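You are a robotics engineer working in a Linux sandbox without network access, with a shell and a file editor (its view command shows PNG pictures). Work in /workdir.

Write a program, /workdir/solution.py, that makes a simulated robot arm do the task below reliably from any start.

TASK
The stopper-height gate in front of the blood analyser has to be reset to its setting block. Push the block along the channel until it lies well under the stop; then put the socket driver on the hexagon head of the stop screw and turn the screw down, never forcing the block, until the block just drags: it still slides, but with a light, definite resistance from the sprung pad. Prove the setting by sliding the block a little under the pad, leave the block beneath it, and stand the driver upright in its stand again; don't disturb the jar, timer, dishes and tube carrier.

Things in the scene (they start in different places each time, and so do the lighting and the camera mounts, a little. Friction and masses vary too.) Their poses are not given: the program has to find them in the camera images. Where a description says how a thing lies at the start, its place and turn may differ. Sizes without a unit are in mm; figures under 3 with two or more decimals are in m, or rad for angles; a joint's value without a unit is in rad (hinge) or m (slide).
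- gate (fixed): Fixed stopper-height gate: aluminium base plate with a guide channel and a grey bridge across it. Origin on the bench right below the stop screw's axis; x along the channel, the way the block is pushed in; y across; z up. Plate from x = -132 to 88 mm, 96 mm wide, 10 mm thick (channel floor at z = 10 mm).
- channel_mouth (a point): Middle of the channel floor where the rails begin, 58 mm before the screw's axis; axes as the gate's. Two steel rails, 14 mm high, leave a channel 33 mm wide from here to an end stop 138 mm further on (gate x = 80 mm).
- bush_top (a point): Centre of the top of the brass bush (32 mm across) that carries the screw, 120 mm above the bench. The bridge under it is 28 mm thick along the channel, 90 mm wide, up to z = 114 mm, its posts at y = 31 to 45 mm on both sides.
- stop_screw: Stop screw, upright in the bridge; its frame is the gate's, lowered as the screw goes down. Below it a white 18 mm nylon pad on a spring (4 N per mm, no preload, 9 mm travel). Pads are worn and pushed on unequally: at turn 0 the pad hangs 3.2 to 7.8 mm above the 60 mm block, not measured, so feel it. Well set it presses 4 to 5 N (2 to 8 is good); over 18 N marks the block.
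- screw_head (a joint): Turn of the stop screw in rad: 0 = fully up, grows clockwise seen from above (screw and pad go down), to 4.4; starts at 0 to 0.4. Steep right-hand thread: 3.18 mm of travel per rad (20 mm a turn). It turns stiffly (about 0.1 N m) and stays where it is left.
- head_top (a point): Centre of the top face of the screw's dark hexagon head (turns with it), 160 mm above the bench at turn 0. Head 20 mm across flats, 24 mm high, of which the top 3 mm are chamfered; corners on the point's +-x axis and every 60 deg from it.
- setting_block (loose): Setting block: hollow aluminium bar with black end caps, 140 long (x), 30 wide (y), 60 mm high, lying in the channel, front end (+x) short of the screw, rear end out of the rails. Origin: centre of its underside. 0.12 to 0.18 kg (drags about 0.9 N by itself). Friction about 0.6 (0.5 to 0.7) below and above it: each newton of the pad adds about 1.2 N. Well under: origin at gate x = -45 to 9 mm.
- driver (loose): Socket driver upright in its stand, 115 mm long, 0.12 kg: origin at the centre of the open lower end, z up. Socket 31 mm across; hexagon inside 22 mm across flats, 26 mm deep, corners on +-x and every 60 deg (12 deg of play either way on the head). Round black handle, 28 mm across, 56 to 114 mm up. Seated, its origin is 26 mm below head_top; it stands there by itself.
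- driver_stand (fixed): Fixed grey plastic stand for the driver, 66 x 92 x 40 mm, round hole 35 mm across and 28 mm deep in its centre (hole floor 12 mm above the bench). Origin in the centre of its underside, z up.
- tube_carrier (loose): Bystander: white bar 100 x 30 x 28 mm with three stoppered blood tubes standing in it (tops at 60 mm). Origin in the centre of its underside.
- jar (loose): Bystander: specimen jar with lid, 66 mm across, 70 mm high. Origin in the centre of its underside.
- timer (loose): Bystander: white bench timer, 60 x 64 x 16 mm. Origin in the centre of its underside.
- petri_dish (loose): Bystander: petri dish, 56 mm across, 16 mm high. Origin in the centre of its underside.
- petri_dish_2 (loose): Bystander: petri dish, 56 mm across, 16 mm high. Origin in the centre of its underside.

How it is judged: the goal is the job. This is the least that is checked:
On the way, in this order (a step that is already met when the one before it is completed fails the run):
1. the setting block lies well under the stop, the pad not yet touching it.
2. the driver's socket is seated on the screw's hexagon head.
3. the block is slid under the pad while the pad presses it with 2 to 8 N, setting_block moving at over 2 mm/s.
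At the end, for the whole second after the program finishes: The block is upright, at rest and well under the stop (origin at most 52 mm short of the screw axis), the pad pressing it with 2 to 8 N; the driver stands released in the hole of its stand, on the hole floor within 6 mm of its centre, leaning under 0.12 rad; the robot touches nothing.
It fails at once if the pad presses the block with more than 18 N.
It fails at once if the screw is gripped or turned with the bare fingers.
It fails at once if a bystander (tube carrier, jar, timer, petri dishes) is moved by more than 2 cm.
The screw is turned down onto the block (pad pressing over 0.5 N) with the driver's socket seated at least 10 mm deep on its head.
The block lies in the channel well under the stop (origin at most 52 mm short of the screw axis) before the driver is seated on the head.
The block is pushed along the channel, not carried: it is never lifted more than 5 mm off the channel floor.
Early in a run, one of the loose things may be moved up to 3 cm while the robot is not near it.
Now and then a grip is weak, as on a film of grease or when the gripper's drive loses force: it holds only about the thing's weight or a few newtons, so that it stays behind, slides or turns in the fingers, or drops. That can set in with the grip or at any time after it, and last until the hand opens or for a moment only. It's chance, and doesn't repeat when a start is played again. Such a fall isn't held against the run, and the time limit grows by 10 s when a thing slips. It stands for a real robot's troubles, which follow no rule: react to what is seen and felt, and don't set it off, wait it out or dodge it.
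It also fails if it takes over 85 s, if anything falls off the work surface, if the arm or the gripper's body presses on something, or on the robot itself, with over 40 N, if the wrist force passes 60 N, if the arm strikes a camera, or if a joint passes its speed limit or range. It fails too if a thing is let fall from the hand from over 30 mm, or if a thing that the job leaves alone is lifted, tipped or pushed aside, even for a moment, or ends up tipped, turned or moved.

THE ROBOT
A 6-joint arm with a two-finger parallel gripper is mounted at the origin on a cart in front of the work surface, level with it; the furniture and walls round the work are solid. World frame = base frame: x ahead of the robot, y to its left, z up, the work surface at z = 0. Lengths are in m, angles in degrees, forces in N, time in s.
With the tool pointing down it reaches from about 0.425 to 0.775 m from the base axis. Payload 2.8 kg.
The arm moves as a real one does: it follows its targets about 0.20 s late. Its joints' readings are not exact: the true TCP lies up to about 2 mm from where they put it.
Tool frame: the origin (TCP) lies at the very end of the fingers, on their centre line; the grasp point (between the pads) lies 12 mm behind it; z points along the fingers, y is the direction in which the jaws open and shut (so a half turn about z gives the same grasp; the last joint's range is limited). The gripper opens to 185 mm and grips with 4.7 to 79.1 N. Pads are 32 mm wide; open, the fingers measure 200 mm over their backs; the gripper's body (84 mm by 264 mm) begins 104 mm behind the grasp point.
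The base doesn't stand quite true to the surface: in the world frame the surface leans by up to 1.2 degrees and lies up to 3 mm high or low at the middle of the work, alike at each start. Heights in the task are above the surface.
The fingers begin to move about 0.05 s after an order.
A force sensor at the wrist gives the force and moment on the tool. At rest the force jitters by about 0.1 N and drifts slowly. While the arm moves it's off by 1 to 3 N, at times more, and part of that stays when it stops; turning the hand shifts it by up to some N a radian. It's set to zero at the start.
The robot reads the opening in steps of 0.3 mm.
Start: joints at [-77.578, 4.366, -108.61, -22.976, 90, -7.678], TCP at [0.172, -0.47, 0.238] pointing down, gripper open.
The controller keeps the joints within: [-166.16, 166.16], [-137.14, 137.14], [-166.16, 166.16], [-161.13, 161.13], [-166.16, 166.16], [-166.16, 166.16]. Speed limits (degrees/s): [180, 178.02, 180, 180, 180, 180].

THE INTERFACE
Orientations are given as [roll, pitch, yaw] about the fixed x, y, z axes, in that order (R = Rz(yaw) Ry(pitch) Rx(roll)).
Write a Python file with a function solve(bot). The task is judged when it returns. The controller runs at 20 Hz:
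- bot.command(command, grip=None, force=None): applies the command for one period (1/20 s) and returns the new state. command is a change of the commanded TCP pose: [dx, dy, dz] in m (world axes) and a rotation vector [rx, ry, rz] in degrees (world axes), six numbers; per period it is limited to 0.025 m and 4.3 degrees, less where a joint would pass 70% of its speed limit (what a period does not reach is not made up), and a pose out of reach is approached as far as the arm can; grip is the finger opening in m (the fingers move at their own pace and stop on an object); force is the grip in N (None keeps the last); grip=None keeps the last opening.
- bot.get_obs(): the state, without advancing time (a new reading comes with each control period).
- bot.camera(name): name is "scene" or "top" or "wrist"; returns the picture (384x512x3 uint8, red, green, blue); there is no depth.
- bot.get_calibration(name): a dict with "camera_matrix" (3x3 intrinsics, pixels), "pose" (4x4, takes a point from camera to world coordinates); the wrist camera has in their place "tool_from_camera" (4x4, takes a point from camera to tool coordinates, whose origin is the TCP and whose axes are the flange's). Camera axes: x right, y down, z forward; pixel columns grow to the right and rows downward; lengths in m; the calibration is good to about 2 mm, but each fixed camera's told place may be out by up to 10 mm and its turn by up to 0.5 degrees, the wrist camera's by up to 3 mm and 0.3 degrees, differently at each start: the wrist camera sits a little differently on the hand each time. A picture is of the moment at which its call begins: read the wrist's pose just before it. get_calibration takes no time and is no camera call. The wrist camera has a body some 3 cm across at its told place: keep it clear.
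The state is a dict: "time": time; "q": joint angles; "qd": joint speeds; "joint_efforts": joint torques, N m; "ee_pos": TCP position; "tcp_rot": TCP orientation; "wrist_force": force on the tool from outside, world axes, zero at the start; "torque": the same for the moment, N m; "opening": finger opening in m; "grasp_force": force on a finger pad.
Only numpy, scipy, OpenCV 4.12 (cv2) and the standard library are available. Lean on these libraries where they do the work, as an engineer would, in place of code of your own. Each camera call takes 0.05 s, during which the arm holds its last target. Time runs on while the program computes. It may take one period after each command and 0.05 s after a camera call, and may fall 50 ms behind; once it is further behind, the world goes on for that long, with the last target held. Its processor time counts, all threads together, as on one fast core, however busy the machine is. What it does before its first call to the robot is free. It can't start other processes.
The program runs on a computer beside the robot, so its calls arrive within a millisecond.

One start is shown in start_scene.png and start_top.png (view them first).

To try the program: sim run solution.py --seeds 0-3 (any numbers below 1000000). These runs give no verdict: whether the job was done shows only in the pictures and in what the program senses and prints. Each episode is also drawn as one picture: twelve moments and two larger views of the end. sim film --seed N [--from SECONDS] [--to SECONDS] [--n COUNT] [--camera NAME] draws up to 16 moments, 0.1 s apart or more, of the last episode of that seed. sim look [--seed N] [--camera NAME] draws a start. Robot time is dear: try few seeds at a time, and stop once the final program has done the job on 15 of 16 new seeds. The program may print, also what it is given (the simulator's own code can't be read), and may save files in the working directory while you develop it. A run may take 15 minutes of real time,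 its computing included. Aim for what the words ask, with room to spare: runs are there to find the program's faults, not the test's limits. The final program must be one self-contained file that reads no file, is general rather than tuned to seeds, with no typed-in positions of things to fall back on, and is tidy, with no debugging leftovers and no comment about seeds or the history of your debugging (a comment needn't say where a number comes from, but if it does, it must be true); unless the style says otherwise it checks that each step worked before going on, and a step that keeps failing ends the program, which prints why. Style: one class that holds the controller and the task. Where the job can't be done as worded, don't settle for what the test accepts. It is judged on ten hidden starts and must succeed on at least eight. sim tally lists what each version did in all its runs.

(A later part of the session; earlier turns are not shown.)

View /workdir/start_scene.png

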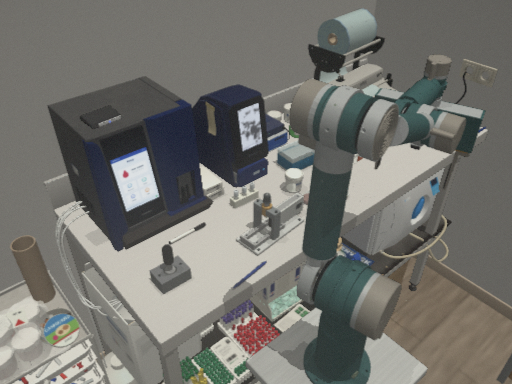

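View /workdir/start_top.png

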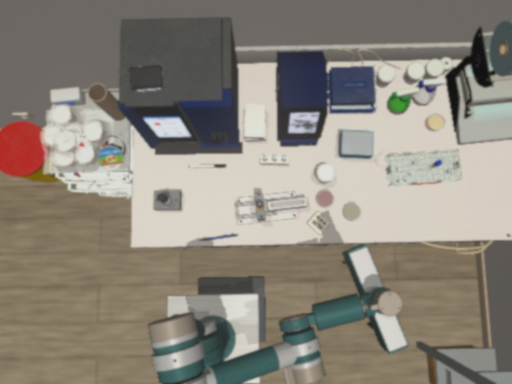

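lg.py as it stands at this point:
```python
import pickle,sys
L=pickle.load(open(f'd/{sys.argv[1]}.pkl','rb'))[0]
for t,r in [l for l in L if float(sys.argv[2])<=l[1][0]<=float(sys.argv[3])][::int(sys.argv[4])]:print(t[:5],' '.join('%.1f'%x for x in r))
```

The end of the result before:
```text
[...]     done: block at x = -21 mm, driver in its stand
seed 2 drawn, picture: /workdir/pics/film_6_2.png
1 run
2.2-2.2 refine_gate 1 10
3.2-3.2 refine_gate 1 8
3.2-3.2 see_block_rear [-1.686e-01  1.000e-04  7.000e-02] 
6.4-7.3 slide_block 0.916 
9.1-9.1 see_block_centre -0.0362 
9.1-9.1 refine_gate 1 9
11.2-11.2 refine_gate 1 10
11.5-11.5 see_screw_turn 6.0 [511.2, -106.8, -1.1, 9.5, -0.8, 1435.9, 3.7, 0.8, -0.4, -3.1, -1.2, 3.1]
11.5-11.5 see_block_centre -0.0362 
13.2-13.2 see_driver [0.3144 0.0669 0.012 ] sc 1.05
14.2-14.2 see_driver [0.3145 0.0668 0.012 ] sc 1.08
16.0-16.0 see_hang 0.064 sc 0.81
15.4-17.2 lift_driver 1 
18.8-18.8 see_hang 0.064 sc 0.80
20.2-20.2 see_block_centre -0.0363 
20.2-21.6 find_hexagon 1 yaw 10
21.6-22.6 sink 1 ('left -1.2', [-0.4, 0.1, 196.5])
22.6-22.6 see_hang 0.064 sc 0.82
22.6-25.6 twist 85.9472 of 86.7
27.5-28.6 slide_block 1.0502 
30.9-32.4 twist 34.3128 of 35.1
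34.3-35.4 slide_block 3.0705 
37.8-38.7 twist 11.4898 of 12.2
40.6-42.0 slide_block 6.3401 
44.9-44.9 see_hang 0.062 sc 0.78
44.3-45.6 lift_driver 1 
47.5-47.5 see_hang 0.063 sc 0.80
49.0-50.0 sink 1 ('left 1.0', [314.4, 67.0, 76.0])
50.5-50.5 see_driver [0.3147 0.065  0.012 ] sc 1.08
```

```bash
cd /workdir; python3 lg.py 1010 20 28.7 2; python3 lg.py 1010 30 32.4 2; python3 lg.py 1010 34.3 35.4 1; python3 lg.py 1010 37.5 42 1;python3 lg.py 1010 43.8 50.6 2
```

View /workdir/pics/film_6_2.png

```text
 20.0 -0.0 0.0 226.7 -0.1 0.1 226.5 10.0 10.0 0.1 -0.1 -1.2 -0.5 27.1 44.9
 20.1 -0.0 0.0 226.7 -0.1 0.2 226.4 10.0 10.0 0.1 -0.1 -1.3 -0.9 27.1 44.9
 20.2 -0.0 0.0 226.7 -0.1 0.2 226.3 10.0 10.0 0.2 -0.0 -1.2 0.1 27.1 44.9
find_ 20.3 0.0 -0.0 225.8 -0.1 0.1 226.3 10.0 10.0 -0.1 0.1 0.1 -0.2 27.1 44.9
find_ 20.4 0.0 -0.0 225.0 -0.1 0.1 226.0 10.0 10.0 0.1 -0.1 0.1 0.3 27.1 44.9
find_ 20.5 0.0 -0.0 224.1 -0.1 0.2 225.3 10.0 10.0 0.1 0.0 0.0 0.4 27.1 44.9
find_ 20.6 0.0 -0.0 223.3 -0.1 0.2 224.4 10.0 10.0 0.1 -0.1 0.0 -1.3 27.1 44.9
find_ 20.7 0.0 -0.0 222.4 -0.1 0.2 223.6 10.0 10.0 0.2 -0.1 -0.0 -1.0 27.1 44.9
find_ 20.8 0.0 -0.0 221.5 -0.1 0.2 222.7 10.0 10.0 -0.0 0.0 0.2 -0.2 27.1 44.9
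find_ 20.9 0.0 -0.0 220.7 -0.1 0.2 221.8 10.0 10.0 -0.4 0.1 0.3 -0.3 27.1 44.9
find_ 21.0 0.0 -0.0 219.9 -0.1 0.2 221.0 10.0 10.0 0.1 -0.1 0.2 1.0 27.1 44.9
find_ 21.1 0.0 -0.0 219.0 -0.1 0.2 220.2 10.0 10.0 0.3 -0.1 0.1 -1.2 27.1 44.9
find_ 21.2 0.0 -0.0 218.2 -0.2 0.2 219.3 10.0 10.0 -0.0 0.2 0.1 0.6 27.1 44.9
find_ 21.3 0.0 -0.0 217.3 -0.1 0.2 218.5 10.0 10.0 0.3 0.1 0.0 0.4 27.1 44.9
find_ 21.4 0.0 -0.0 216.5 -0.2 0.2 217.7 10.0 10.0 -0.1 -0.1 -0.1 0.1 27.1 44.9
find_ 21.5 0.0 -0.0 215.6 -0.2 0.2 216.8 10.0 10.0 0.1 -0.2 0.1 -0.7 27.1 44.9
find_ 21.6 0.0 -0.0 214.7 -0.2 0.2 215.9 10.0 10.0 -0.1 0.2 0.2 -0.6 27.1 44.9
sink 21.7 0.0 -0.0 212.6 -0.2 0.2 215.1 10.0 10.0 -0.2 0.0 0.5 -0.0 27.1 44.9
sink 21.8 0.0 -0.0 209.2 -0.2 0.0 214.0 10.0 10.0 -0.2 -0.1 0.3 -0.7 27.1 44.9
sink 21.9 0.0 -0.0 205.7 -0.2 0.0 211.5 10.0 10.0 -0.4 -0.2 0.6 0.2 27.1 44.9
sink 22.0 0.0 -0.0 202.3 -0.3 0.2 208.1 10.0 10.0 -0.2 -0.4 0.1 0.1 27.1 44.9
sink 22.1 0.0 -0.0 200.0 -0.3 0.2 204.7 10.0 10.0 -0.2 -0.1 0.4 1.3 27.1 44.9
sink 22.2 0.0 -0.0 199.0 -0.3 0.4 201.6 10.0 10.0 0.0 0.1 0.1 -0.6 27.1 44.9
sink 22.3 0.0 -0.0 197.9 -0.3 0.4 199.7 10.0 10.0 0.0 -0.1 0.1 -0.7 27.1 44.9
sink 22.4 0.0 -0.0 196.8 -0.3 0.2 198.6 10.0 9.9 -0.3 -0.1 0.4 -0.2 27.1 44.9
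sink 22.5 0.0 -0.0 195.7 -0.4 0.2 197.5 10.0 9.9 -0.3 0.1 -0.0 -0.1 27.1 44.9
sink 22.6 0.0 -0.0 194.7 -0.4 0.1 196.5 10.0 9.9 -0.1 1.1 4.7 0.4 27.1 45.0
twist 22.8 0.0 0.1 195.3 -0.4 -0.6 196.4 7.5 9.8 1.8 7.1 13.5 3.4 27.1 45.0
twist 22.9 0.1 0.3 196.2 -0.5 -0.8 196.4 5.0 8.7 0.6 3.7 10.0 2.4 27.1 45.0
twist 22.9 0.1 0.4 196.9 -0.5 -0.8 196.4 2.5 6.8 -0.1 1.2 8.6 2.0 27.1 44.9
twist 23.1 0.1 0.5 197.5 -0.5 -0.8 196.4 -0.0 4.6 -0.6 1.3 8.6 5.0 27.1 44.9
twist 23.1 0.1 0.5 198.0 -0.5 -0.8 196.4 -3.5 2.2 -1.2 2.3 9.9 7.2 27.1 44.9
twist 23.2 0.0 0.6 198.5 -0.5 -0.6 196.3 -8.0 -0.7 -1.5 1.5 11.4 8.0 27.1 44.9
twist 23.4 -0.0 0.6 199.1 -0.5 -0.4 196.2 -12.5 -4.5 -1.2 0.5 12.9 5.5 27.1 44.9
twist 23.4 -0.0 0.6 199.9 -0.3 0.1 196.2 -16.0 -8.5 -2.3 -3.3 8.0 7.5 27.1 44.9
twist 23.6 -0.1 0.5 200.1 -0.3 0.6 196.0 -20.5 -12.5 -3.2 -5.1 2.6 10.0 27.1 44.9
twist 23.6 -0.2 0.3 199.9 -0.2 0.9 195.9 -25.0 -16.6 -3.1 -6.3 -0.3 9.7 27.1 44.9
twist 23.8 -0.3 0.0 199.5 -0.1 1.1 195.7 -29.5 -21.0 -2.6 -7.1 -2.8 10.5 27.1 44.9
twist 23.9 -0.4 -0.2 198.9 -0.1 1.3 195.5 -34.0 -25.4 -3.0 -7.3 -6.7 11.8 27.1 44.9
twist 23.9 -0.5 -0.5 197.9 -0.1 1.3 195.5 -38.5 -29.9 -2.9 -7.1 -11.1 13.1 27.1 44.9
twist 24.1 -0.6 -0.7 196.7 -0.0 1.4 195.3 -43.0 -34.4 -2.5 -7.2 -11.1 14.4 27.1 44.9
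twist 24.1 -0.7 -1.0 195.7 -0.1 1.2 194.9 -47.5 -38.9 -1.2 -5.5 -3.9 10.9 27.1 44.9
twist 24.2 -0.8 -1.1 195.2 -0.2 0.6 194.7 -52.0 -43.4 -0.9 -0.1 0.8 9.9 27.1 44.9
twist 24.4 -0.8 -1.1 195.0 -0.3 0.2 194.3 -56.5 -47.9 -1.4 3.2 3.3 9.7 27.1 44.9
twist 24.4 -0.8 -1.0 194.9 -0.4 -0.0 194.1 -61.0 -52.4 -1.5 4.1 3.0 9.1 27.1 44.9
twist 24.6 -0.9 -0.9 194.8 -0.4 -0.0 193.8 -65.5 -56.9 -1.5 3.9 1.9 9.5 27.1 45.0
twist 24.6 -0.9 -0.7 194.6 -0.4 0.0 193.7 -70.0 -61.4 -1.5 3.2 -1.0 10.3 27.1 45.0
twist 24.8 -1.0 -0.6 194.2 -0.4 0.1 193.4 -74.5 -65.9 -1.0 3.1 -1.1 8.5 27.1 44.9
twist 24.9 -1.0 -0.5 193.7 -0.4 0.1 193.2 -79.0 -70.4 -0.6 2.6 -0.8 10.7 27.1 44.9
twist 24.9 -1.0 -0.4 193.5 -0.3 0.2 192.9 -81.3 -74.8 0.1 2.7 -0.2 10.2 27.1 44.9
twist 25.1 -1.0 -0.4 193.4 -0.3 0.2 192.7 -81.9 -78.3 -0.5 3.5 0.5 8.8 27.1 45.0
twist 25.1 -1.0 -0.3 193.4 -0.3 0.2 192.6 -82.1 -80.3 -0.2 3.2 0.8 10.0 27.1 45.0
twist 25.2 -1.0 -0.2 193.3 -0.4 0.2 192.5 -82.1 -81.4 0.2 3.1 0.3 9.5 27.1 45.0
twist 25.4 -1.0 -0.2 193.3 -0.6 -0.2 192.8 -82.1 -81.8 -0.3 0.3 1.6 -1.5 31.2 0.0
twist 25.4 -1.0 -0.2 193.3 -0.9 -0.3 193.0 -82.1 -82.0 -0.2 0.3 1.3 -0.4 47.7 0.0
twist 25.6 -1.0 -0.2 193.3 -1.0 -0.2 192.9 -82.1 -82.1 -0.3 0.4 1.4 -0.5 64.9 0.0
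 25.6 -9.3 -0.1 193.3 -1.1 -0.2 192.9 -84.0 -82.1 -0.1 0.3 1.4 0.9 69.3 0.0
 25.8 -28.6 -0.1 193.3 -2.8 -0.1 192.9 -88.4 -82.8 1.1 -0.4 2.1 1.0 69.9 0.0
 25.9 -53.4 -0.0 193.3 -13.4 0.9 191.7 -94.0 -85.4 1.2 0.4 0.9 -0.0 69.9 0.0
 25.9 -67.2 -0.0 193.3 -32.2 1.0 191.3 -97.1 -89.6 -0.3 0.5 1.0 -0.5 69.9 0.0
 26.1 -72.1 0.0 191.4 -50.5 0.4 191.7 -97.7 -93.5 -0.6 0.8 1.4 -0.3 69.9 0.0
 26.1 -82.7 0.0 181.9 -62.7 0.6 191.0 -97.7 -95.9 -0.5 0.2 1.7 0.4 58.3 0.0
 26.2 -101.6 -0.0 164.7 -72.9 0.1 187.4 -97.7 -97.1 0.3 1.1 1.5 0.4 40.6 0.0
 26.4 -121.0 -0.0 144.9 -87.6 -3.1 179.8 -97.7 -97.5 0.6 -0.3 2.5 -0.1 21.8 0.0
 26.4 -131.7 -0.0 121.7 -104.7 -3.1 163.4 -97.7 -97.7 -0.7 0.2 1.7 0.4 4.7 0.0
 26.6 -133.0 0.0 94.7 -120.0 -3.2 143.2 -97.7 -97.9 -1.3 0.1 1.5 -0.4 0.6 0.0
 26.6 -130.6 -0.0 66.4 -129.0 -3.4 119.6 -97.7 -98.0 -1.0 -0.2 2.0 -0.0 0.3 0.0
 26.8 -128.9 0.0 46.5 -131.4 -3.2 92.9 -97.7 -98.0 -1.0 -0.1 1.6 -0.0 0.3 0.0
 26.9 -128.2 0.0 38.0 -131.0 -1.8 67.3 -97.7 -98.0 -0.7 0.1 -0.1 1.0 0.3 0.0
 26.9 -128.2 -0.0 38.0 -130.4 -0.1 49.3 -97.7 -98.0 -0.7 0.6 -0.6 -0.3 0.3 0.0
 27.1 -128.2 -0.0 38.0 -130.3 0.3 41.3 -97.7 -98.0 0.0 0.2 0.2 0.8 0.3 0.0
 27.1 -128.2 -0.0 38.0 -130.5 -0.2 39.6 -97.7 -98.0 -0.3 0.2 1.0 -0.6 0.3 0.0
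 27.2 -128.2 -0.0 38.0 -130.1 -0.5 39.4 -97.7 -97.9 -0.2 0.1 1.3 0.9 0.3 0.0
 27.4 -128.2 -0.0 38.0 -129.5 -0.4 39.0 -97.7 -97.8 -0.2 0.4 1.2 0.7 0.3 0.0
 27.4 -128.2 -0.0 38.0 -129.0 -0.2 38.5 -97.7 -97.8 -0.2 0.4 1.3 -0.5 0.3 0.0
slide 27.6 -127.0 -0.0 38.0 -128.6 -0.1 38.1 -97.7 -97.8 -0.2 0.0 0.2 -0.3 0.3 0.0
slide 27.6 -124.5 -0.0 38.0 -127.9 -0.0 37.9 -97.7 -97.7 -0.3 0.0 0.2 0.4 0.3 0.0
slide 27.8 -122.0 -0.0 38.0 -126.2 0.2 37.5 -97.7 -97.7 0.2 -0.1 0.1 0.9 0.3 0.0
slide 27.9 -121.0 -0.0 38.0 -123.9 0.4 36.9 -97.7 -97.7 -0.2 0.2 -0.0 -0.1 0.3 0.0
slide 27.9 -120.0 -0.0 38.0 -122.0 0.6 36.4 -97.7 -97.7 0.5 -0.2 -0.0 0.4 0.3 0.3
slide 28.1 -119.0 -0.0 38.0 -121.2 0.5 36.4 -97.7 -97.7 -2.2 0.1 1.4 1.1 0.3 1.0
slide 28.1 -118.0 -0.0 38.0 -120.1 0.6 36.2 -97.7 -97.7 -2.0 -0.1 1.3 0.1 0.3 0.9
slide 28.2 -117.0 -0.0 38.0 -118.8 0.9 36.3 -97.7 -97.7 -0.9 -0.4 -0.5 -0.8 0.3 0.3
slide 28.4 -119.5 -0.0 38.0 -117.7 0.8 36.6 -97.7 -97.7 -0.7 -0.1 -0.1 0.5 0.3 0.3
slide 28.4 -125.5 -0.0 38.0 -117.5 0.6 36.9 -97.7 -97.7 -0.3 -0.1 -0.3 1.2 0.3 0.3
slide 28.6 -131.5 -0.0 38.0 -118.7 1.0 36.9 -97.7 -97.6 0.8 -0.1 0.2 0.1 0.3 0.0
 28.6 -131.5 -0.0 46.6 -123.8 0.6 38.1 -97.2 -97.6 -0.2 -0.5 0.3 1.0 4.7 0.0
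 30.0 -0.0 0.0 192.9 -4.9 -1.3 193.8 -80.2 -80.4 0.1 0.0 0.0 -1.0 69.9 0.0
 30.1 -0.0 0.0 192.9 -2.6 -0.7 193.2 -80.2 -80.3 0.0 -0.2 -0.3 0.0 69.9 0.0
 30.2 -0.0 0.0 192.9 -1.6 -0.4 192.9 -80.2 -80.3 0.2 -0.1 -0.1 -0.4 69.9 0.0
 30.3 -0.0 0.0 192.9 -1.0 -0.2 192.8 -80.2 -80.2 0.2 -0.4 0.2 -0.6 69.9 0.0
 30.4 -0.0 0.0 192.9 -0.5 0.1 192.6 -80.2 -80.2 -0.0 -0.2 -0.1 0.2 69.9 0.0
 30.5 -0.0 0.0 192.9 -0.3 0.1 192.5 -80.2 -80.2 -0.1 -0.2 -0.0 -0.2 69.9 0.0
 30.6 -0.0 0.0 192.9 -0.1 0.1 192.5 -80.2 -80.2 0.1 -0.0 -0.2 -0.2 65.8 0.0
 30.7 0.0 0.0 192.9 -0.1 0.1 192.5 -80.2 -80.2 -0.0 0.2 -0.1 -0.5 49.6 0.0
 30.8 0.0 0.0 192.9 0.0 0.2 192.5 -80.2 -80.2 -0.1 0.1 -0.0 -0.9 31.2 0.0
 30.9 0.0 0.0 192.9 0.0 0.2 192.4 -80.2 -80.2 -0.6 0.9 0.5 0.6 27.1 45.0
twist 31.0 -0.0 0.0 192.9 0.0 0.2 192.5 -81.4 -80.2 -0.5 0.7 0.4 0.3 27.1 45.0
twist 31.1 -0.0 0.0 192.7 0.0 0.2 192.5 -84.9 -80.7 -0.6 0.7 -0.1 10.0 27.1 45.0
twist 31.2 -0.0 0.0 192.3 0.0 0.3 192.4 -89.4 -82.8 -0.7 -0.6 -2.2 11.0 27.1 45.0
twist 31.3 -0.0 -0.0 191.8 0.1 0.5 192.2 -93.9 -86.1 -1.0 -2.5 -2.8 11.3 27.1 45.0
twist 31.4 -0.1 -0.1 191.2 0.1 0.6 192.0 -98.4 -90.1 -0.9 -4.3 -4.3 10.9 27.1 45.0
twist 31.5 -0.1 -0.3 190.5 0.2 0.8 191.8 -102.9 -94.4 -1.4 -6.8 -6.4 13.5 27.1 45.0
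twist 31.6 -0.2 -0.5 189.6 0.2 1.0 191.6 -107.4 -98.9 -1.9 -8.7 -9.6 13.6 27.1 45.0
twist 31.7 -0.2 -0.9 188.5 0.2 0.9 191.3 -111.9 -103.3 -1.2 -6.8 -6.4 12.5 27.1 45.0
twist 31.8 -0.3 -1.1 187.9 0.1 0.4 191.0 -114.4 -107.8 -0.8 -1.5 1.1 10.9 27.1 45.0
twist 31.9 -0.3 -1.1 188.0 -0.0 0.1 190.7 -115.1 -111.3 0.4 3.0 6.5 9.2 27.1 45.0
twist 32.0 -0.3 -1.0 188.5 -0.0 -0.1 190.5 -115.2 -113.4 0.8 4.4 7.7 7.4 27.1 45.0
twist 32.1 -0.2 -0.8 189.0 -0.0 -0.1 190.5 -115.3 -114.5 0.6 3.9 6.2 8.9 27.1 45.0
twist 32.2 -0.2 -0.8 189.0 -0.0 -0.0 190.4 -115.3 -115.0 0.2 0.2 -0.0 0.2 31.2 0.0
twist 32.3 -0.2 -0.8 189.0 -0.1 0.1 190.0 -115.3 -115.2 0.3 0.1 0.0 1.3 47.7 0.0
twist 32.4 -0.2 -0.8 189.0 0.0 0.2 189.1 -115.3 -115.2 -0.0 0.3 -0.3 1.1 64.9 0.0
 34.3 -123.5 0.0 38.0 -122.6 -0.4 38.2 -97.7 -97.7 0.1 -0.0 -0.0 0.1 0.3 0.0
slide 34.4 -122.2 0.0 38.0 -122.6 -0.4 38.1 -97.7 -97.7 0.1 0.1 0.1 0.5 0.3 0.0
slide 34.4 -121.0 0.0 38.0 -122.6 -0.3 37.9 -97.7 -97.7 0.1 0.0 -0.0 0.2 0.3 0.0
slide 34.5 -119.7 0.0 38.0 -122.5 -0.2 37.9 -97.7 -97.7 0.0 -0.1 -0.0 -0.3 0.3 0.0
slide 34.5 -118.5 0.0 38.0 -122.4 0.1 37.7 -97.7 -97.7 0.1 0.0 -0.1 0.7 0.3 0.0
slide 34.5 -117.2 0.0 38.0 -122.3 0.4 37.5 -97.7 -97.8 -0.1 0.4 -0.0 0.6 0.3 0.0
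slide 34.6 -116.7 0.0 38.0 -121.7 0.7 37.3 -97.7 -97.9 -0.2 0.4 0.1 -0.5 0.3 0.0
slide 34.6 -116.2 0.0 38.0 -120.7 0.9 36.9 -97.7 -97.9 -0.1 0.1 -0.1 -0.1 0.3 0.0
slide 34.7 -115.7 0.0 38.0 -119.6 1.0 36.7 -97.7 -97.9 0.0 0.2 -0.5 -0.3 0.3 0.0
slide 34.8 -115.2 0.0 38.0 -118.5 1.0 36.5 -97.7 -97.9 -0.0 0.2 -0.1 1.6 0.3 0.0
slide 34.8 -114.7 0.0 38.0 -117.5 0.9 36.4 -97.7 -97.8 -0.2 -0.2 0.1 1.3 0.3 0.0
slide 34.9 -114.2 0.0 38.0 -117.3 0.9 36.4 -97.7 -97.8 -3.3 0.3 0.4 1.6 0.3 1.4
slide 34.9 -113.7 0.0 38.0 -116.8 0.8 36.4 -97.7 -97.8 -3.8 0.6 1.2 1.2 0.3 1.8
slide 35.0 -113.2 0.0 38.0 -116.2 0.7 36.4 -97.7 -97.8 -4.2 0.3 1.7 1.9 0.3 2.0
slide 35.0 -112.7 0.0 38.0 -115.5 0.7 36.4 -97.7 -97.8 -3.3 0.6 0.7 2.5 0.3 1.6
slide 35.0 -112.2 0.0 38.0 -114.8 0.8 36.4 -97.7 -97.8 -2.9 0.3 -0.4 1.3 0.3 1.3
slide 35.1 -111.7 0.0 38.0 -114.0 0.9 36.5 -97.7 -97.8 -2.6 0.2 -0.6 1.3 0.3 1.3
slide 35.1 -111.2 0.0 38.0 -113.3 0.9 36.5 -97.7 -97.7 -2.8 0.2 -0.8 1.3 0.3 1.3
slide 35.2 -114.2 0.0 38.0 -112.7 0.8 36.8 -97.7 -97.7 -2.5 0.3 -0.8 1.8 0.3 1.4
slide 35.2 -117.2 0.0 38.0 -112.5 0.7 37.0 -97.7 -97.7 -2.3 0.2 -1.2 2.4 0.3 1.4
slide 35.3 -120.2 0.0 38.0 -112.5 0.6 37.0 -97.7 -97.7 -2.0 0.3 -1.5 1.1 0.3 1.0
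slide 35.4 -123.2 -0.0 38.0 -112.6 0.7 37.0 -97.7 -97.7 -0.6 -0.1 -1.3 1.1 0.3 0.6
slide 35.4 -126.2 -0.0 38.0 -113.5 0.9 37.0 -97.7 -97.6 0.9 0.3 0.2 0.8 0.3 0.0
 37.5 -0.0 0.0 191.0 -0.0 0.1 190.6 -91.6 -91.6 0.0 -0.1 0.0 -0.2 49.6 0.0
 37.5 -0.0 0.0 191.0 0.0 0.1 190.6 -91.6 -91.6 0.1 0.0 0.1 1.0 40.6 0.0
 37.6 0.0 0.0 191.0 0.1 0.1 190.6 -91.6 -91.6 0.1 -0.1 -0.0 0.1 31.2 0.0
 37.6 0.0 0.0 191.0 0.0 0.2 190.6 -91.6 -91.6 -0.1 -0.2 -0.4 2.5 27.1 45.0
 37.7 0.0 0.0 191.0 0.0 0.2 190.6 -91.6 -91.6 -0.1 -0.2 -0.2 2.6 27.1 45.0
 37.8 0.0 0.0 191.0 0.1 0.1 190.6 -91.6 -91.6 -0.1 -0.1 -0.1 1.3 27.1 45.0
twist 37.8 -0.0 0.0 190.9 0.0 0.2 190.6 -92.9 -91.6 -0.1 -0.2 -0.0 2.1 27.1 45.0
twist 37.9 0.0 0.0 190.9 0.1 0.2 190.6 -94.1 -91.8 -0.1 -0.3 0.0 8.0 27.1 45.0
twist 37.9 0.0 -0.0 190.7 0.0 0.2 190.6 -96.4 -92.2 -0.3 -0.2 -0.2 11.4 27.1 45.0
twist 38.0 0.0 -0.0 190.6 0.1 0.2 190.6 -98.6 -93.0 -0.4 -0.2 -1.5 10.0 27.1 45.0
twist 38.0 0.0 -0.0 190.3 0.1 0.2 190.5 -100.9 -94.2 -0.6 -1.4 -1.6 11.7 27.1 45.0
twist 38.0 -0.0 -0.0 190.2 0.1 0.3 190.4 -102.4 -95.8 -0.6 -2.2 -1.9 11.8 27.1 45.0
twist 38.1 -0.0 -0.0 190.0 0.1 0.4 190.3 -103.1 -97.5 -0.9 -2.8 -3.4 13.1 27.1 45.0
twist 38.1 -0.0 -0.1 189.8 0.1 0.4 190.3 -103.4 -99.1 -0.5 -4.1 -3.6 11.8 27.1 45.0
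twist 38.2 -0.0 -0.2 189.6 0.1 0.5 190.2 -103.6 -100.4 -0.6 -4.4 -4.4 12.5 27.1 45.0
twist 38.2 -0.0 -0.2 189.4 0.1 0.6 190.1 -103.7 -101.5 -1.2 -4.7 -3.9 12.5 27.1 45.0
twist 38.3 -0.1 -0.3 189.2 0.2 0.6 190.1 -103.8 -102.2 -1.4 -5.2 -4.5 12.0 27.1 45.0
twist 38.4 -0.1 -0.4 189.0 0.1 0.6 190.0 -103.8 -102.8 -1.2 -6.1 -4.0 12.7 27.1 45.0
twist 38.4 -0.1 -0.5 188.8 0.2 0.7 190.0 -103.8 -103.1 -1.4 -6.5 -4.0 13.3 27.1 45.0
twist 38.5 -0.1 -0.5 188.8 0.2 0.7 190.0 -103.8 -103.4 -1.4 -6.2 -4.4 12.6 27.1 45.0
twist 38.5 -0.1 -0.5 188.8 0.2 0.8 189.8 -103.8 -103.6 -0.1 0.4 -0.4 0.9 31.2 0.0
twist 38.5 -0.1 -0.5 188.8 0.2 0.9 189.7 -103.8 -103.7 0.0 0.2 -0.3 0.5 39.0 0.0
twist 38.6 -0.1 -0.5 188.8 0.2 0.7 189.8 -103.8 -103.7 0.3 0.2 0.4 0.2 47.7 0.0
twist 38.6 -0.1 -0.5 188.8 0.1 0.4 189.8 -103.8 -103.8 0.3 0.2 0.2 -0.4 56.8 0.0
twist 38.7 -0.1 -0.5 188.8 0.1 0.3 189.6 -103.8 -103.8 0.1 0.3 0.1 0.8 64.9 0.0
 38.8 -2.9 -0.5 188.8 0.0 0.2 189.2 -103.6 -103.8 0.2 0.2 -0.1 -0.4 68.3 0.0
 38.8 -8.5 -0.4 188.8 0.0 0.1 188.9 -103.1 -103.8 0.4 0.2 -0.1 0.2 69.3 0.0
 38.9 -16.9 -0.4 188.8 -0.1 0.0 188.6 -102.3 -103.7 1.2 0.0 -0.1 -1.2 69.9 0.0
 38.9 -28.1 -0.3 188.8 -1.6 0.2 188.2 -101.4 -103.3 1.7 0.3 0.2 -1.1 69.9 0.0
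 39.0 -42.0 -0.2 188.8 -5.6 0.6 187.6 -100.2 -102.8 1.1 -0.3 0.4 -0.9 69.9 0.0
 39.0 -53.2 -0.1 188.8 -12.0 1.3 186.7 -99.2 -102.1 1.5 0.1 0.3 0.2 69.9 0.0
 39.0 -61.6 -0.1 188.8 -20.5 2.0 185.8 -98.5 -101.3 0.1 0.8 0.0 0.1 69.9 0.0
 39.1 -67.2 -0.0 188.8 -30.2 2.1 185.5 -98.0 -100.6 -0.1 -0.2 -1.0 0.8 69.9 0.0
 39.1 -70.0 -0.0 188.8 -39.9 1.8 185.7 -97.7 -99.8 -0.3 -0.2 -0.4 0.0 69.9 0.0
 39.2 -72.0 0.0 186.7 -48.5 1.5 185.9 -97.7 -99.2 -0.9 0.3 0.2 -0.3 69.9 0.0
 39.2 -75.9 0.0 182.5 -55.4 1.4 186.0 -97.7 -98.7 -1.0 0.3 0.7 0.2 65.8 0.0
 39.3 -81.9 0.0 176.1 -60.6 1.8 185.0 -97.7 -98.4 -0.4 0.4 0.2 1.5 58.3 0.0
 39.4 -89.8 0.0 167.7 -65.4 1.6 183.6 -97.7 -98.1 0.4 0.1 0.2 -0.4 49.6 0.0
 39.4 -99.7 0.0 157.2 -71.1 -0.2 182.1 -97.7 -97.9 1.2 0.2 0.9 -0.2 40.6 0.0
 39.5 -109.0 0.0 146.4 -77.8 -2.2 179.1 -97.7 -97.7 1.0 -1.0 2.2 0.8 31.2 0.0
 39.5 -116.0 0.0 134.9 -85.2 -3.1 173.2 -97.7 -97.7 0.3 0.3 2.1 1.0 21.8 0.0
 39.5 -120.7 -0.0 122.6 -92.9 -3.2 164.8 -97.7 -97.6 0.4 -0.2 0.4 -0.7 12.5 0.0
 39.6 -123.2 0.0 109.5 -100.6 -3.1 155.0 -97.7 -97.6 -0.7 0.9 0.5 0.0 4.7 0.0
 39.6 -123.5 -0.0 95.6 -107.5 -3.1 144.1 -97.7 -97.7 -1.1 -0.3 1.0 0.3 1.6 0.0
 39.7 -122.3 -0.0 81.2 -113.1 -3.1 132.5 -97.7 -97.7 -0.8 0.1 0.4 0.5 0.6 0.0
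 39.8 -121.0 0.0 66.8 -117.0 -3.2 120.1 -97.7 -97.7 -0.7 0.0 0.5 -0.1 0.3 0.0
 39.8 -120.0 0.0 55.3 -119.2 -3.3 106.9 -97.7 -97.7 -0.5 -0.0 1.7 0.2 0.3 0.0
 39.9 -119.2 0.0 46.6 -120.1 -3.0 93.2 -97.7 -97.7 -0.4 -0.2 -0.2 0.4 0.3 0.0
 39.9 -118.7 0.0 40.9 -120.0 -2.5 79.7 -97.7 -97.7 -0.0 0.2 -0.7 -0.2 0.3 0.0
 40.0 -118.5 -0.0 38.0 -119.7 -1.6 67.4 -97.7 -97.7 0.5 0.6 -0.7 0.7 0.3 0.0
 40.0 -118.5 -0.0 38.0 -119.4 -0.7 57.0 -97.7 -97.7 0.1 0.4 -1.2 -0.6 0.3 0.0
 40.0 -118.5 -0.0 38.0 -119.1 0.1 49.1 -97.7 -97.7 -0.4 0.9 -1.2 0.5 0.3 0.0
 40.1 -118.5 -0.0 38.0 -119.0 0.6 43.9 -97.7 -97.7 0.1 0.7 -1.1 0.7 0.3 0.0
 40.1 -118.5 -0.0 38.0 -119.0 0.6 41.0 -97.7 -97.7 -0.3 0.0 -1.0 -0.4 0.3 0.0
 40.2 -118.5 -0.0 38.0 -119.2 0.3 39.8 -97.7 -97.7 -0.2 0.2 -0.4 0.4 0.3 0.0
 40.2 -118.5 -0.0 38.0 -119.4 -0.1 39.4 -97.7 -97.7 0.0 -0.1 -0.1 1.6 0.3 0.0
 40.3 -118.5 -0.0 38.0 -119.5 -0.4 39.4 -97.7 -97.7 0.2 0.1 -0.0 -0.1 0.3 0.0
 40.4 -118.5 -0.0 38.0 -119.5 -0.5 39.3 -97.7 -97.8 -0.1 0.1 0.1 0.1 0.3 0.0
 40.4 -118.5 -0.0 38.0 -119.5 -0.5 39.2 -97.7 -97.8 0.0 -0.3 0.1 0.2 0.3 0.0
 40.5 -118.5 -0.0 38.0 -119.5 -0.4 39.0 -97.7 -97.8 0.2 0.0 0.1 -0.4 0.3 0.0
 40.5 -118.5 -0.0 38.0 -119.3 -0.3 38.7 -97.7 -97.8 0.1 0.3 -0.1 -0.0 0.3 0.0
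 40.5 -118.5 -0.0 38.0 -119.1 -0.2 38.5 -97.7 -97.8 0.1 0.2 0.1 -0.1 0.3 0.0
 40.6 -118.5 -0.0 38.0 -118.9 -0.2 38.3 -97.7 -97.8 0.1 0.2 -0.1 0.1 0.3 0.0
slide 40.6 -117.2 0.0 38.0 -118.7 -0.1 38.1 -97.7 -97.7 -0.0 0.0 -0.0 -0.9 0.3 0.0
slide 40.7 -116.0 0.0 38.0 -118.5 -0.1 38.0 -97.7 -97.7 -0.1 0.1 0.1 0.0 0.3 0.0
slide 40.8 -114.7 0.0 38.0 -118.0 -0.1 37.9 -97.7 -97.7 -0.3 0.0 0.3 0.5 0.3 0.0
slide 40.8 -113.5 0.0 38.0 -117.3 0.0 37.7 -97.7 -97.7 0.0 -0.2 0.2 -0.2 0.3 0.0
slide 40.9 -112.2 0.0 38.0 -116.3 0.1 37.5 -97.7 -97.7 -0.3 -0.2 0.1 1.7 0.3 0.0
slide 40.9 -111.7 0.0 38.0 -115.2 0.2 37.2 -97.7 -97.7 -0.0 -0.3 -0.1 1.1 0.3 0.0
slide 41.0 -111.2 -0.0 38.0 -114.0 0.3 37.0 -97.7 -97.7 0.0 -0.3 -0.1 1.1 0.3 0.0
slide 41.0 -110.7 0.0 38.0 -113.0 0.4 36.7 -97.7 -97.7 0.1 -0.2 0.3 0.6 0.3 0.0
slide 41.0 -110.2 0.0 38.0 -112.6 0.5 36.7 -97.7 -97.7 -3.1 -0.5 0.5 0.8 0.3 1.7
slide 41.1 -109.7 0.0 38.0 -112.6 0.5 36.7 -97.7 -97.7 -5.1 0.0 0.7 2.0 0.3 2.4
slide 41.1 -109.2 0.0 38.0 -112.4 0.6 36.7 -97.7 -97.8 -6.7 -0.2 1.1 2.1 0.3 3.3
slide 41.2 -108.7 0.0 38.0 -112.3 0.6 36.7 -97.7 -97.8 -7.5 0.0 1.9 2.2 0.3 3.6
slide 41.2 -108.2 0.0 38.0 -112.1 0.6 36.7 -97.7 -97.8 -7.9 0.2 2.8 2.7 0.3 3.8
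slide 41.3 -107.7 0.0 38.0 -111.8 0.5 36.7 -97.7 -97.8 -8.3 0.2 3.5 3.8 0.3 4.0
slide 41.4 -107.2 0.0 38.0 -111.5 0.5 36.7 -97.7 -97.9 -8.6 0.3 4.1 3.4 0.3 4.3
slide 41.4 -106.7 0.0 38.0 -111.2 0.5 36.7 -97.7 -97.9 -8.8 0.4 4.2 3.2 0.3 4.3
slide 41.5 -106.2 0.0 38.0 -110.8 0.5 36.7 -97.7 -97.9 -8.5 0.0 3.4 3.2 0.3 4.1
slide 41.5 -105.7 0.0 38.0 -110.2 0.5 36.7 -97.7 -97.9 -8.4 0.0 3.4 3.0 0.3 4.1
slide 41.5 -105.2 0.0 38.0 -109.7 0.5 36.7 -97.7 -97.9 -8.9 -0.3 3.7 4.3 0.3 4.1
slide 41.6 -104.7 0.0 38.0 -109.2 0.5 36.7 -97.7 -97.9 -8.3 0.1 3.6 3.4 0.3 4.1
slide 41.6 -104.2 0.0 38.0 -108.7 0.5 36.7 -97.7 -97.9 -8.5 0.1 3.5 3.1 0.3 4.1
slide 41.7 -103.7 0.0 38.0 -108.2 0.5 36.7 -97.7 -97.9 -8.4 0.1 3.6 2.9 0.3 4.2
slide 41.8 -106.7 0.0 38.0 -107.7 0.5 36.7 -97.7 -97.9 -8.2 0.4 3.6 3.6 0.3 4.2
slide 41.8 -109.7 0.0 38.0 -107.5 0.5 36.7 -97.7 -97.9 -8.0 0.1 3.5 3.4 0.3 4.1
slide 41.9 -112.7 -0.0 38.0 -107.5 0.5 36.7 -97.7 -97.9 -8.0 -0.0 3.7 3.1 0.3 3.9
slide 41.9 -115.7 -0.0 38.0 -107.5 0.5 36.7 -97.7 -97.9 -5.3 -0.5 3.5 2.1 0.3 2.7
slide 42.0 -118.7 -0.0 38.0 -107.7 0.7 36.6 -97.7 -97.7 0.7 -0.0 -0.6 -0.2 0.3 0.0
 42.0 -118.7 -0.0 40.9 -108.7 1.1 36.5 -97.5 -97.6 0.5 0.1 0.4 -0.6 0.3 0.0
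 43.8 0.0 -0.0 190.3 -0.4 0.1 190.0 -77.7 -77.8 0.1 -0.2 0.1 -0.4 69.9 0.0
 43.9 0.0 -0.0 190.3 -0.2 0.1 190.0 -77.7 -77.7 0.0 -0.1 0.0 0.2 69.9 0.0
 44.0 0.0 -0.0 190.3 -0.1 0.1 190.0 -77.7 -77.7 -0.3 -0.1 -0.1 0.3 58.3 0.0
 44.1 0.0 -0.0 190.3 -0.0 0.1 190.0 -77.7 -77.7 -0.1 -0.1 -0.0 -0.0 40.6 0.0
 44.2 0.0 -0.0 190.3 0.0 0.2 189.9 -77.7 -77.7 -0.6 0.6 0.6 0.6 27.1 45.0
 44.3 0.0 -0.0 190.3 0.0 0.2 189.9 -77.7 -77.7 -0.4 0.5 0.4 1.3 27.1 45.0
lift_ 44.4 0.0 -0.0 191.8 0.0 0.2 189.9 -77.7 -77.7 -0.4 0.4 0.4 0.3 27.1 45.0
lift_ 44.5 0.0 -0.0 195.3 0.2 0.7 190.0 -77.7 -77.7 -0.9 -5.1 -2.9 1.1 27.1 45.0
lift_ 44.6 0.0 -0.0 198.8 0.7 1.8 190.2 -77.7 -77.7 -1.7 -16.5 -14.7 3.5 27.1 45.1
lift_ 44.7 0.0 -0.0 200.3 1.5 2.5 191.7 -77.7 -77.7 -0.0 -17.9 -18.2 8.0 27.5 45.0
lift_ 44.8 0.0 -0.0 200.3 1.5 2.4 194.3 -77.7 -77.7 0.3 -15.0 -14.6 7.3 27.5 45.0
lift_ 44.9 0.0 -0.0 200.3 1.5 2.3 195.8 -77.7 -77.7 0.1 -13.6 -13.4 6.5 27.5 45.0
lift_ 45.0 0.0 -0.0 205.7 1.5 2.4 196.4 -77.7 -77.7 0.1 -15.4 -14.3 6.3 27.5 45.0
lift_ 45.1 0.0 -0.0 218.2 1.6 2.7 198.2 -77.7 -77.7 0.2 -17.5 -16.4 7.7 27.5 45.0
lift_ 45.2 0.0 -0.0 236.1 1.8 2.8 204.8 -77.7 -77.7 0.1 -15.8 -14.4 6.6 27.5 45.0
lift_ 45.4 0.0 -0.0 248.6 1.8 3.1 217.3 -77.7 -77.7 0.5 -0.1 -2.1 -0.0 27.1 44.9
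lift_ 45.5 0.0 -0.0 254.0 1.9 2.7 231.9 -77.7 -77.7 0.5 0.0 -0.8 -0.5 27.1 44.9
lift_ 45.5 0.0 -0.0 254.0 1.9 2.0 243.0 -77.7 -77.7 -0.6 -0.2 -0.4 -0.8 27.1 44.9
 45.6 2.9 0.6 254.0 1.7 1.6 248.5 -77.1 -77.7 -0.2 0.1 -0.7 0.3 27.1 44.9
 45.8 17.5 3.7 254.0 2.0 1.6 250.6 -74.2 -77.6 -1.2 -0.1 -1.4 -0.5 27.1 44.9
 45.9 43.7 9.3 254.0 8.4 1.8 252.8 -69.0 -76.0 -1.9 0.4 -1.8 -1.1 27.1 44.9
 46.0 72.8 15.5 254.0 24.9 3.6 255.4 -63.1 -72.7 -1.4 -0.3 -1.2 -0.7 27.1 44.9
 46.0 101.9 21.7 254.0 49.1 8.9 255.3 -57.3 -67.9 -0.7 0.5 -0.8 -0.3 27.1 44.9
 46.1 131.0 27.9 254.0 76.6 15.0 255.0 -51.4 -62.4 -0.4 -0.3 -0.6 -0.4 27.1 44.9
 46.2 160.1 34.1 254.0 105.2 21.2 254.9 -45.6 -56.7 -0.4 0.9 -1.6 -0.9 27.1 44.9
 46.4 189.2 40.3 254.0 134.1 27.5 254.9 -39.7 -50.9 -1.0 -0.3 -2.2 -1.4 27.1 44.9
 46.5 218.4 46.5 254.0 163.0 34.1 254.7 -33.9 -45.1 -1.9 -0.2 -1.2 -0.7 27.1 44.9
 46.5 247.5 52.7 254.0 191.8 42.1 254.2 -28.0 -39.3 -0.5 0.8 -2.8 0.1 27.1 44.9
 46.6 276.6 58.9 254.0 220.6 48.7 254.2 -22.2 -33.4 -0.2 -0.2 -2.2 0.1 27.1 44.9
 46.8 300.5 64.0 248.7 249.6 54.4 254.7 -16.3 -27.5 -0.4 0.7 -1.0 -0.3 27.1 44.9
 46.9 312.7 66.6 231.4 276.3 60.6 252.4 -10.5 -21.6 0.5 1.4 -0.1 -0.8 27.1 44.9
 47.0 314.5 67.0 203.4 297.5 62.8 246.2 -4.6 -15.7 1.2 -0.5 0.7 0.0 27.1 44.9
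 47.0 314.5 67.0 173.7 309.6 63.1 229.9 1.2 -9.8 1.6 -1.0 1.4 0.1 27.1 44.9
 47.1 314.5 67.0 146.9 314.0 64.4 203.5 6.5 -4.0 1.2 0.2 -2.5 0.4 27.1 44.9
 47.2 314.5 67.0 132.0 315.2 65.4 175.2 9.4 1.5 0.6 0.4 -2.8 0.1 27.1 44.9
 47.4 314.5 67.0 129.0 315.0 66.7 151.8 10.0 5.7 -0.5 0.0 -4.2 0.7 27.1 44.9
 47.5 314.5 67.0 129.0 314.7 67.7 138.3 10.0 8.2 0.2 -0.0 -2.6 0.6 27.1 44.9
 47.6 314.5 67.0 128.2 315.2 66.6 132.9 10.0 9.6 0.1 0.0 -1.2 -0.1 27.1 44.9
 47.7 314.5 67.0 124.4 315.3 66.4 131.4 10.0 9.9 0.4 0.1 -0.7 1.4 27.1 44.9
 47.8 314.5 67.0 117.5 315.3 66.4 128.7 10.0 10.0 0.1 -0.0 -0.8 -0.8 27.1 44.9
 47.9 314.5 67.0 110.6 315.1 66.6 123.4 10.0 10.0 0.3 0.1 -0.7 -0.3 27.1 44.9
 48.0 314.5 67.0 106.8 314.8 67.1 116.3 10.0 10.0 -0.2 -0.1 -1.8 -0.1 27.1 44.9
 48.1 314.5 67.0 106.0 314.5 67.7 110.0 10.0 10.0 -0.3 -0.5 -1.7 -0.4 27.1 44.9
 48.2 314.5 67.0 106.0 314.4 67.8 106.8 10.0 10.0 0.1 0.1 -2.1 -0.9 27.1 44.9
 48.3 314.5 67.0 106.0 314.6 67.4 106.0 10.0 10.0 0.2 -0.1 -1.4 0.9 27.1 44.9
 48.4 314.5 67.0 106.0 314.7 67.2 106.0 10.0 10.0 0.2 -0.3 -1.2 0.1 27.1 44.9
 48.5 314.5 67.0 106.0 314.7 67.1 106.0 10.0 10.0 0.1 -0.3 -1.3 0.3 27.1 44.9
 48.6 314.6 67.1 106.0 314.7 67.2 105.9 10.0 10.0 0.1 -0.2 -1.5 -1.1 27.1 44.9
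 48.7 314.5 67.0 106.0 314.7 67.2 105.8 10.0 10.0 0.1 -0.1 -1.3 -0.1 27.1 44.9
 48.8 314.5 67.0 106.0 314.6 67.3 105.7 10.0 10.0 0.1 -0.3 -1.4 -0.5 27.1 44.9
 48.9 314.5 67.0 106.0 314.6 67.3 105.6 10.0 10.0 0.2 -0.1 -1.3 0.2 27.1 44.9
sink 49.0 314.5 67.0 104.3 314.7 67.3 105.6 10.0 10.0 0.1 0.1 0.0 0.4 27.1 44.9
sink 49.1 314.5 67.0 100.8 314.7 67.0 105.3 10.0 10.1 0.1 0.1 0.6 0.9 27.1 44.9
sink 49.2 314.5 67.0 97.3 314.7 67.0 103.1 10.0 10.0 0.1 0.4 1.2 0.2 27.1 44.9
sink 49.3 314.5 67.0 93.9 314.6 67.3 99.7 10.0 10.0 0.2 -0.2 0.0 0.7 27.1 44.9
sink 49.4 314.5 67.0 90.4 314.5 67.4 96.3 10.0 10.0 0.0 -0.1 0.1 0.0 27.1 44.9
sink 49.5 314.5 67.0 87.0 314.5 67.3 92.9 10.0 10.0 -0.2 -0.2 -0.1 1.4 27.1 44.9
sink 49.6 314.5 67.0 83.5 314.5 67.3 89.5 10.0 10.1 0.1 -0.3 0.1 0.2 27.1 44.9
sink 49.7 314.5 67.0 80.0 314.5 67.2 86.1 10.0 10.1 0.5 -0.1 0.1 0.8 27.1 44.9
sink 49.8 314.5 67.0 76.5 314.4 67.2 82.6 10.0 10.1 0.2 0.0 -0.1 0.1 27.1 44.9
sink 49.9 314.5 67.0 75.5 314.5 67.3 79.2 10.0 10.0 0.0 0.0 0.1 1.2 27.1 44.9
sink 50.0 314.5 67.0 74.4 314.4 67.4 76.6 10.0 10.0 -0.2 -0.2 -0.2 -0.1 27.1 44.9
 50.1 314.5 67.0 73.8 314.6 66.4 75.9 10.0 10.0 -0.7 1.7 8.1 -0.4 27.1 44.9
 50.2 314.5 67.0 73.8 314.4 66.9 74.5 10.0 10.0 -0.3 -0.0 1.1 1.2 39.0 0.0
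 50.3 314.5 67.0 73.8 314.2 67.2 73.6 10.0 10.0 0.0 0.1 1.1 0.5 56.8 0.0
 50.4 314.5 67.0 73.8 314.2 67.1 73.5 10.0 10.0 0.1 0.1 1.1 0.2 68.3 0.0
 50.5 314.5 67.0 76.7 314.3 67.0 73.5 10.0 10.0 0.1 0.1 1.2 0.3 69.9 0.0
```

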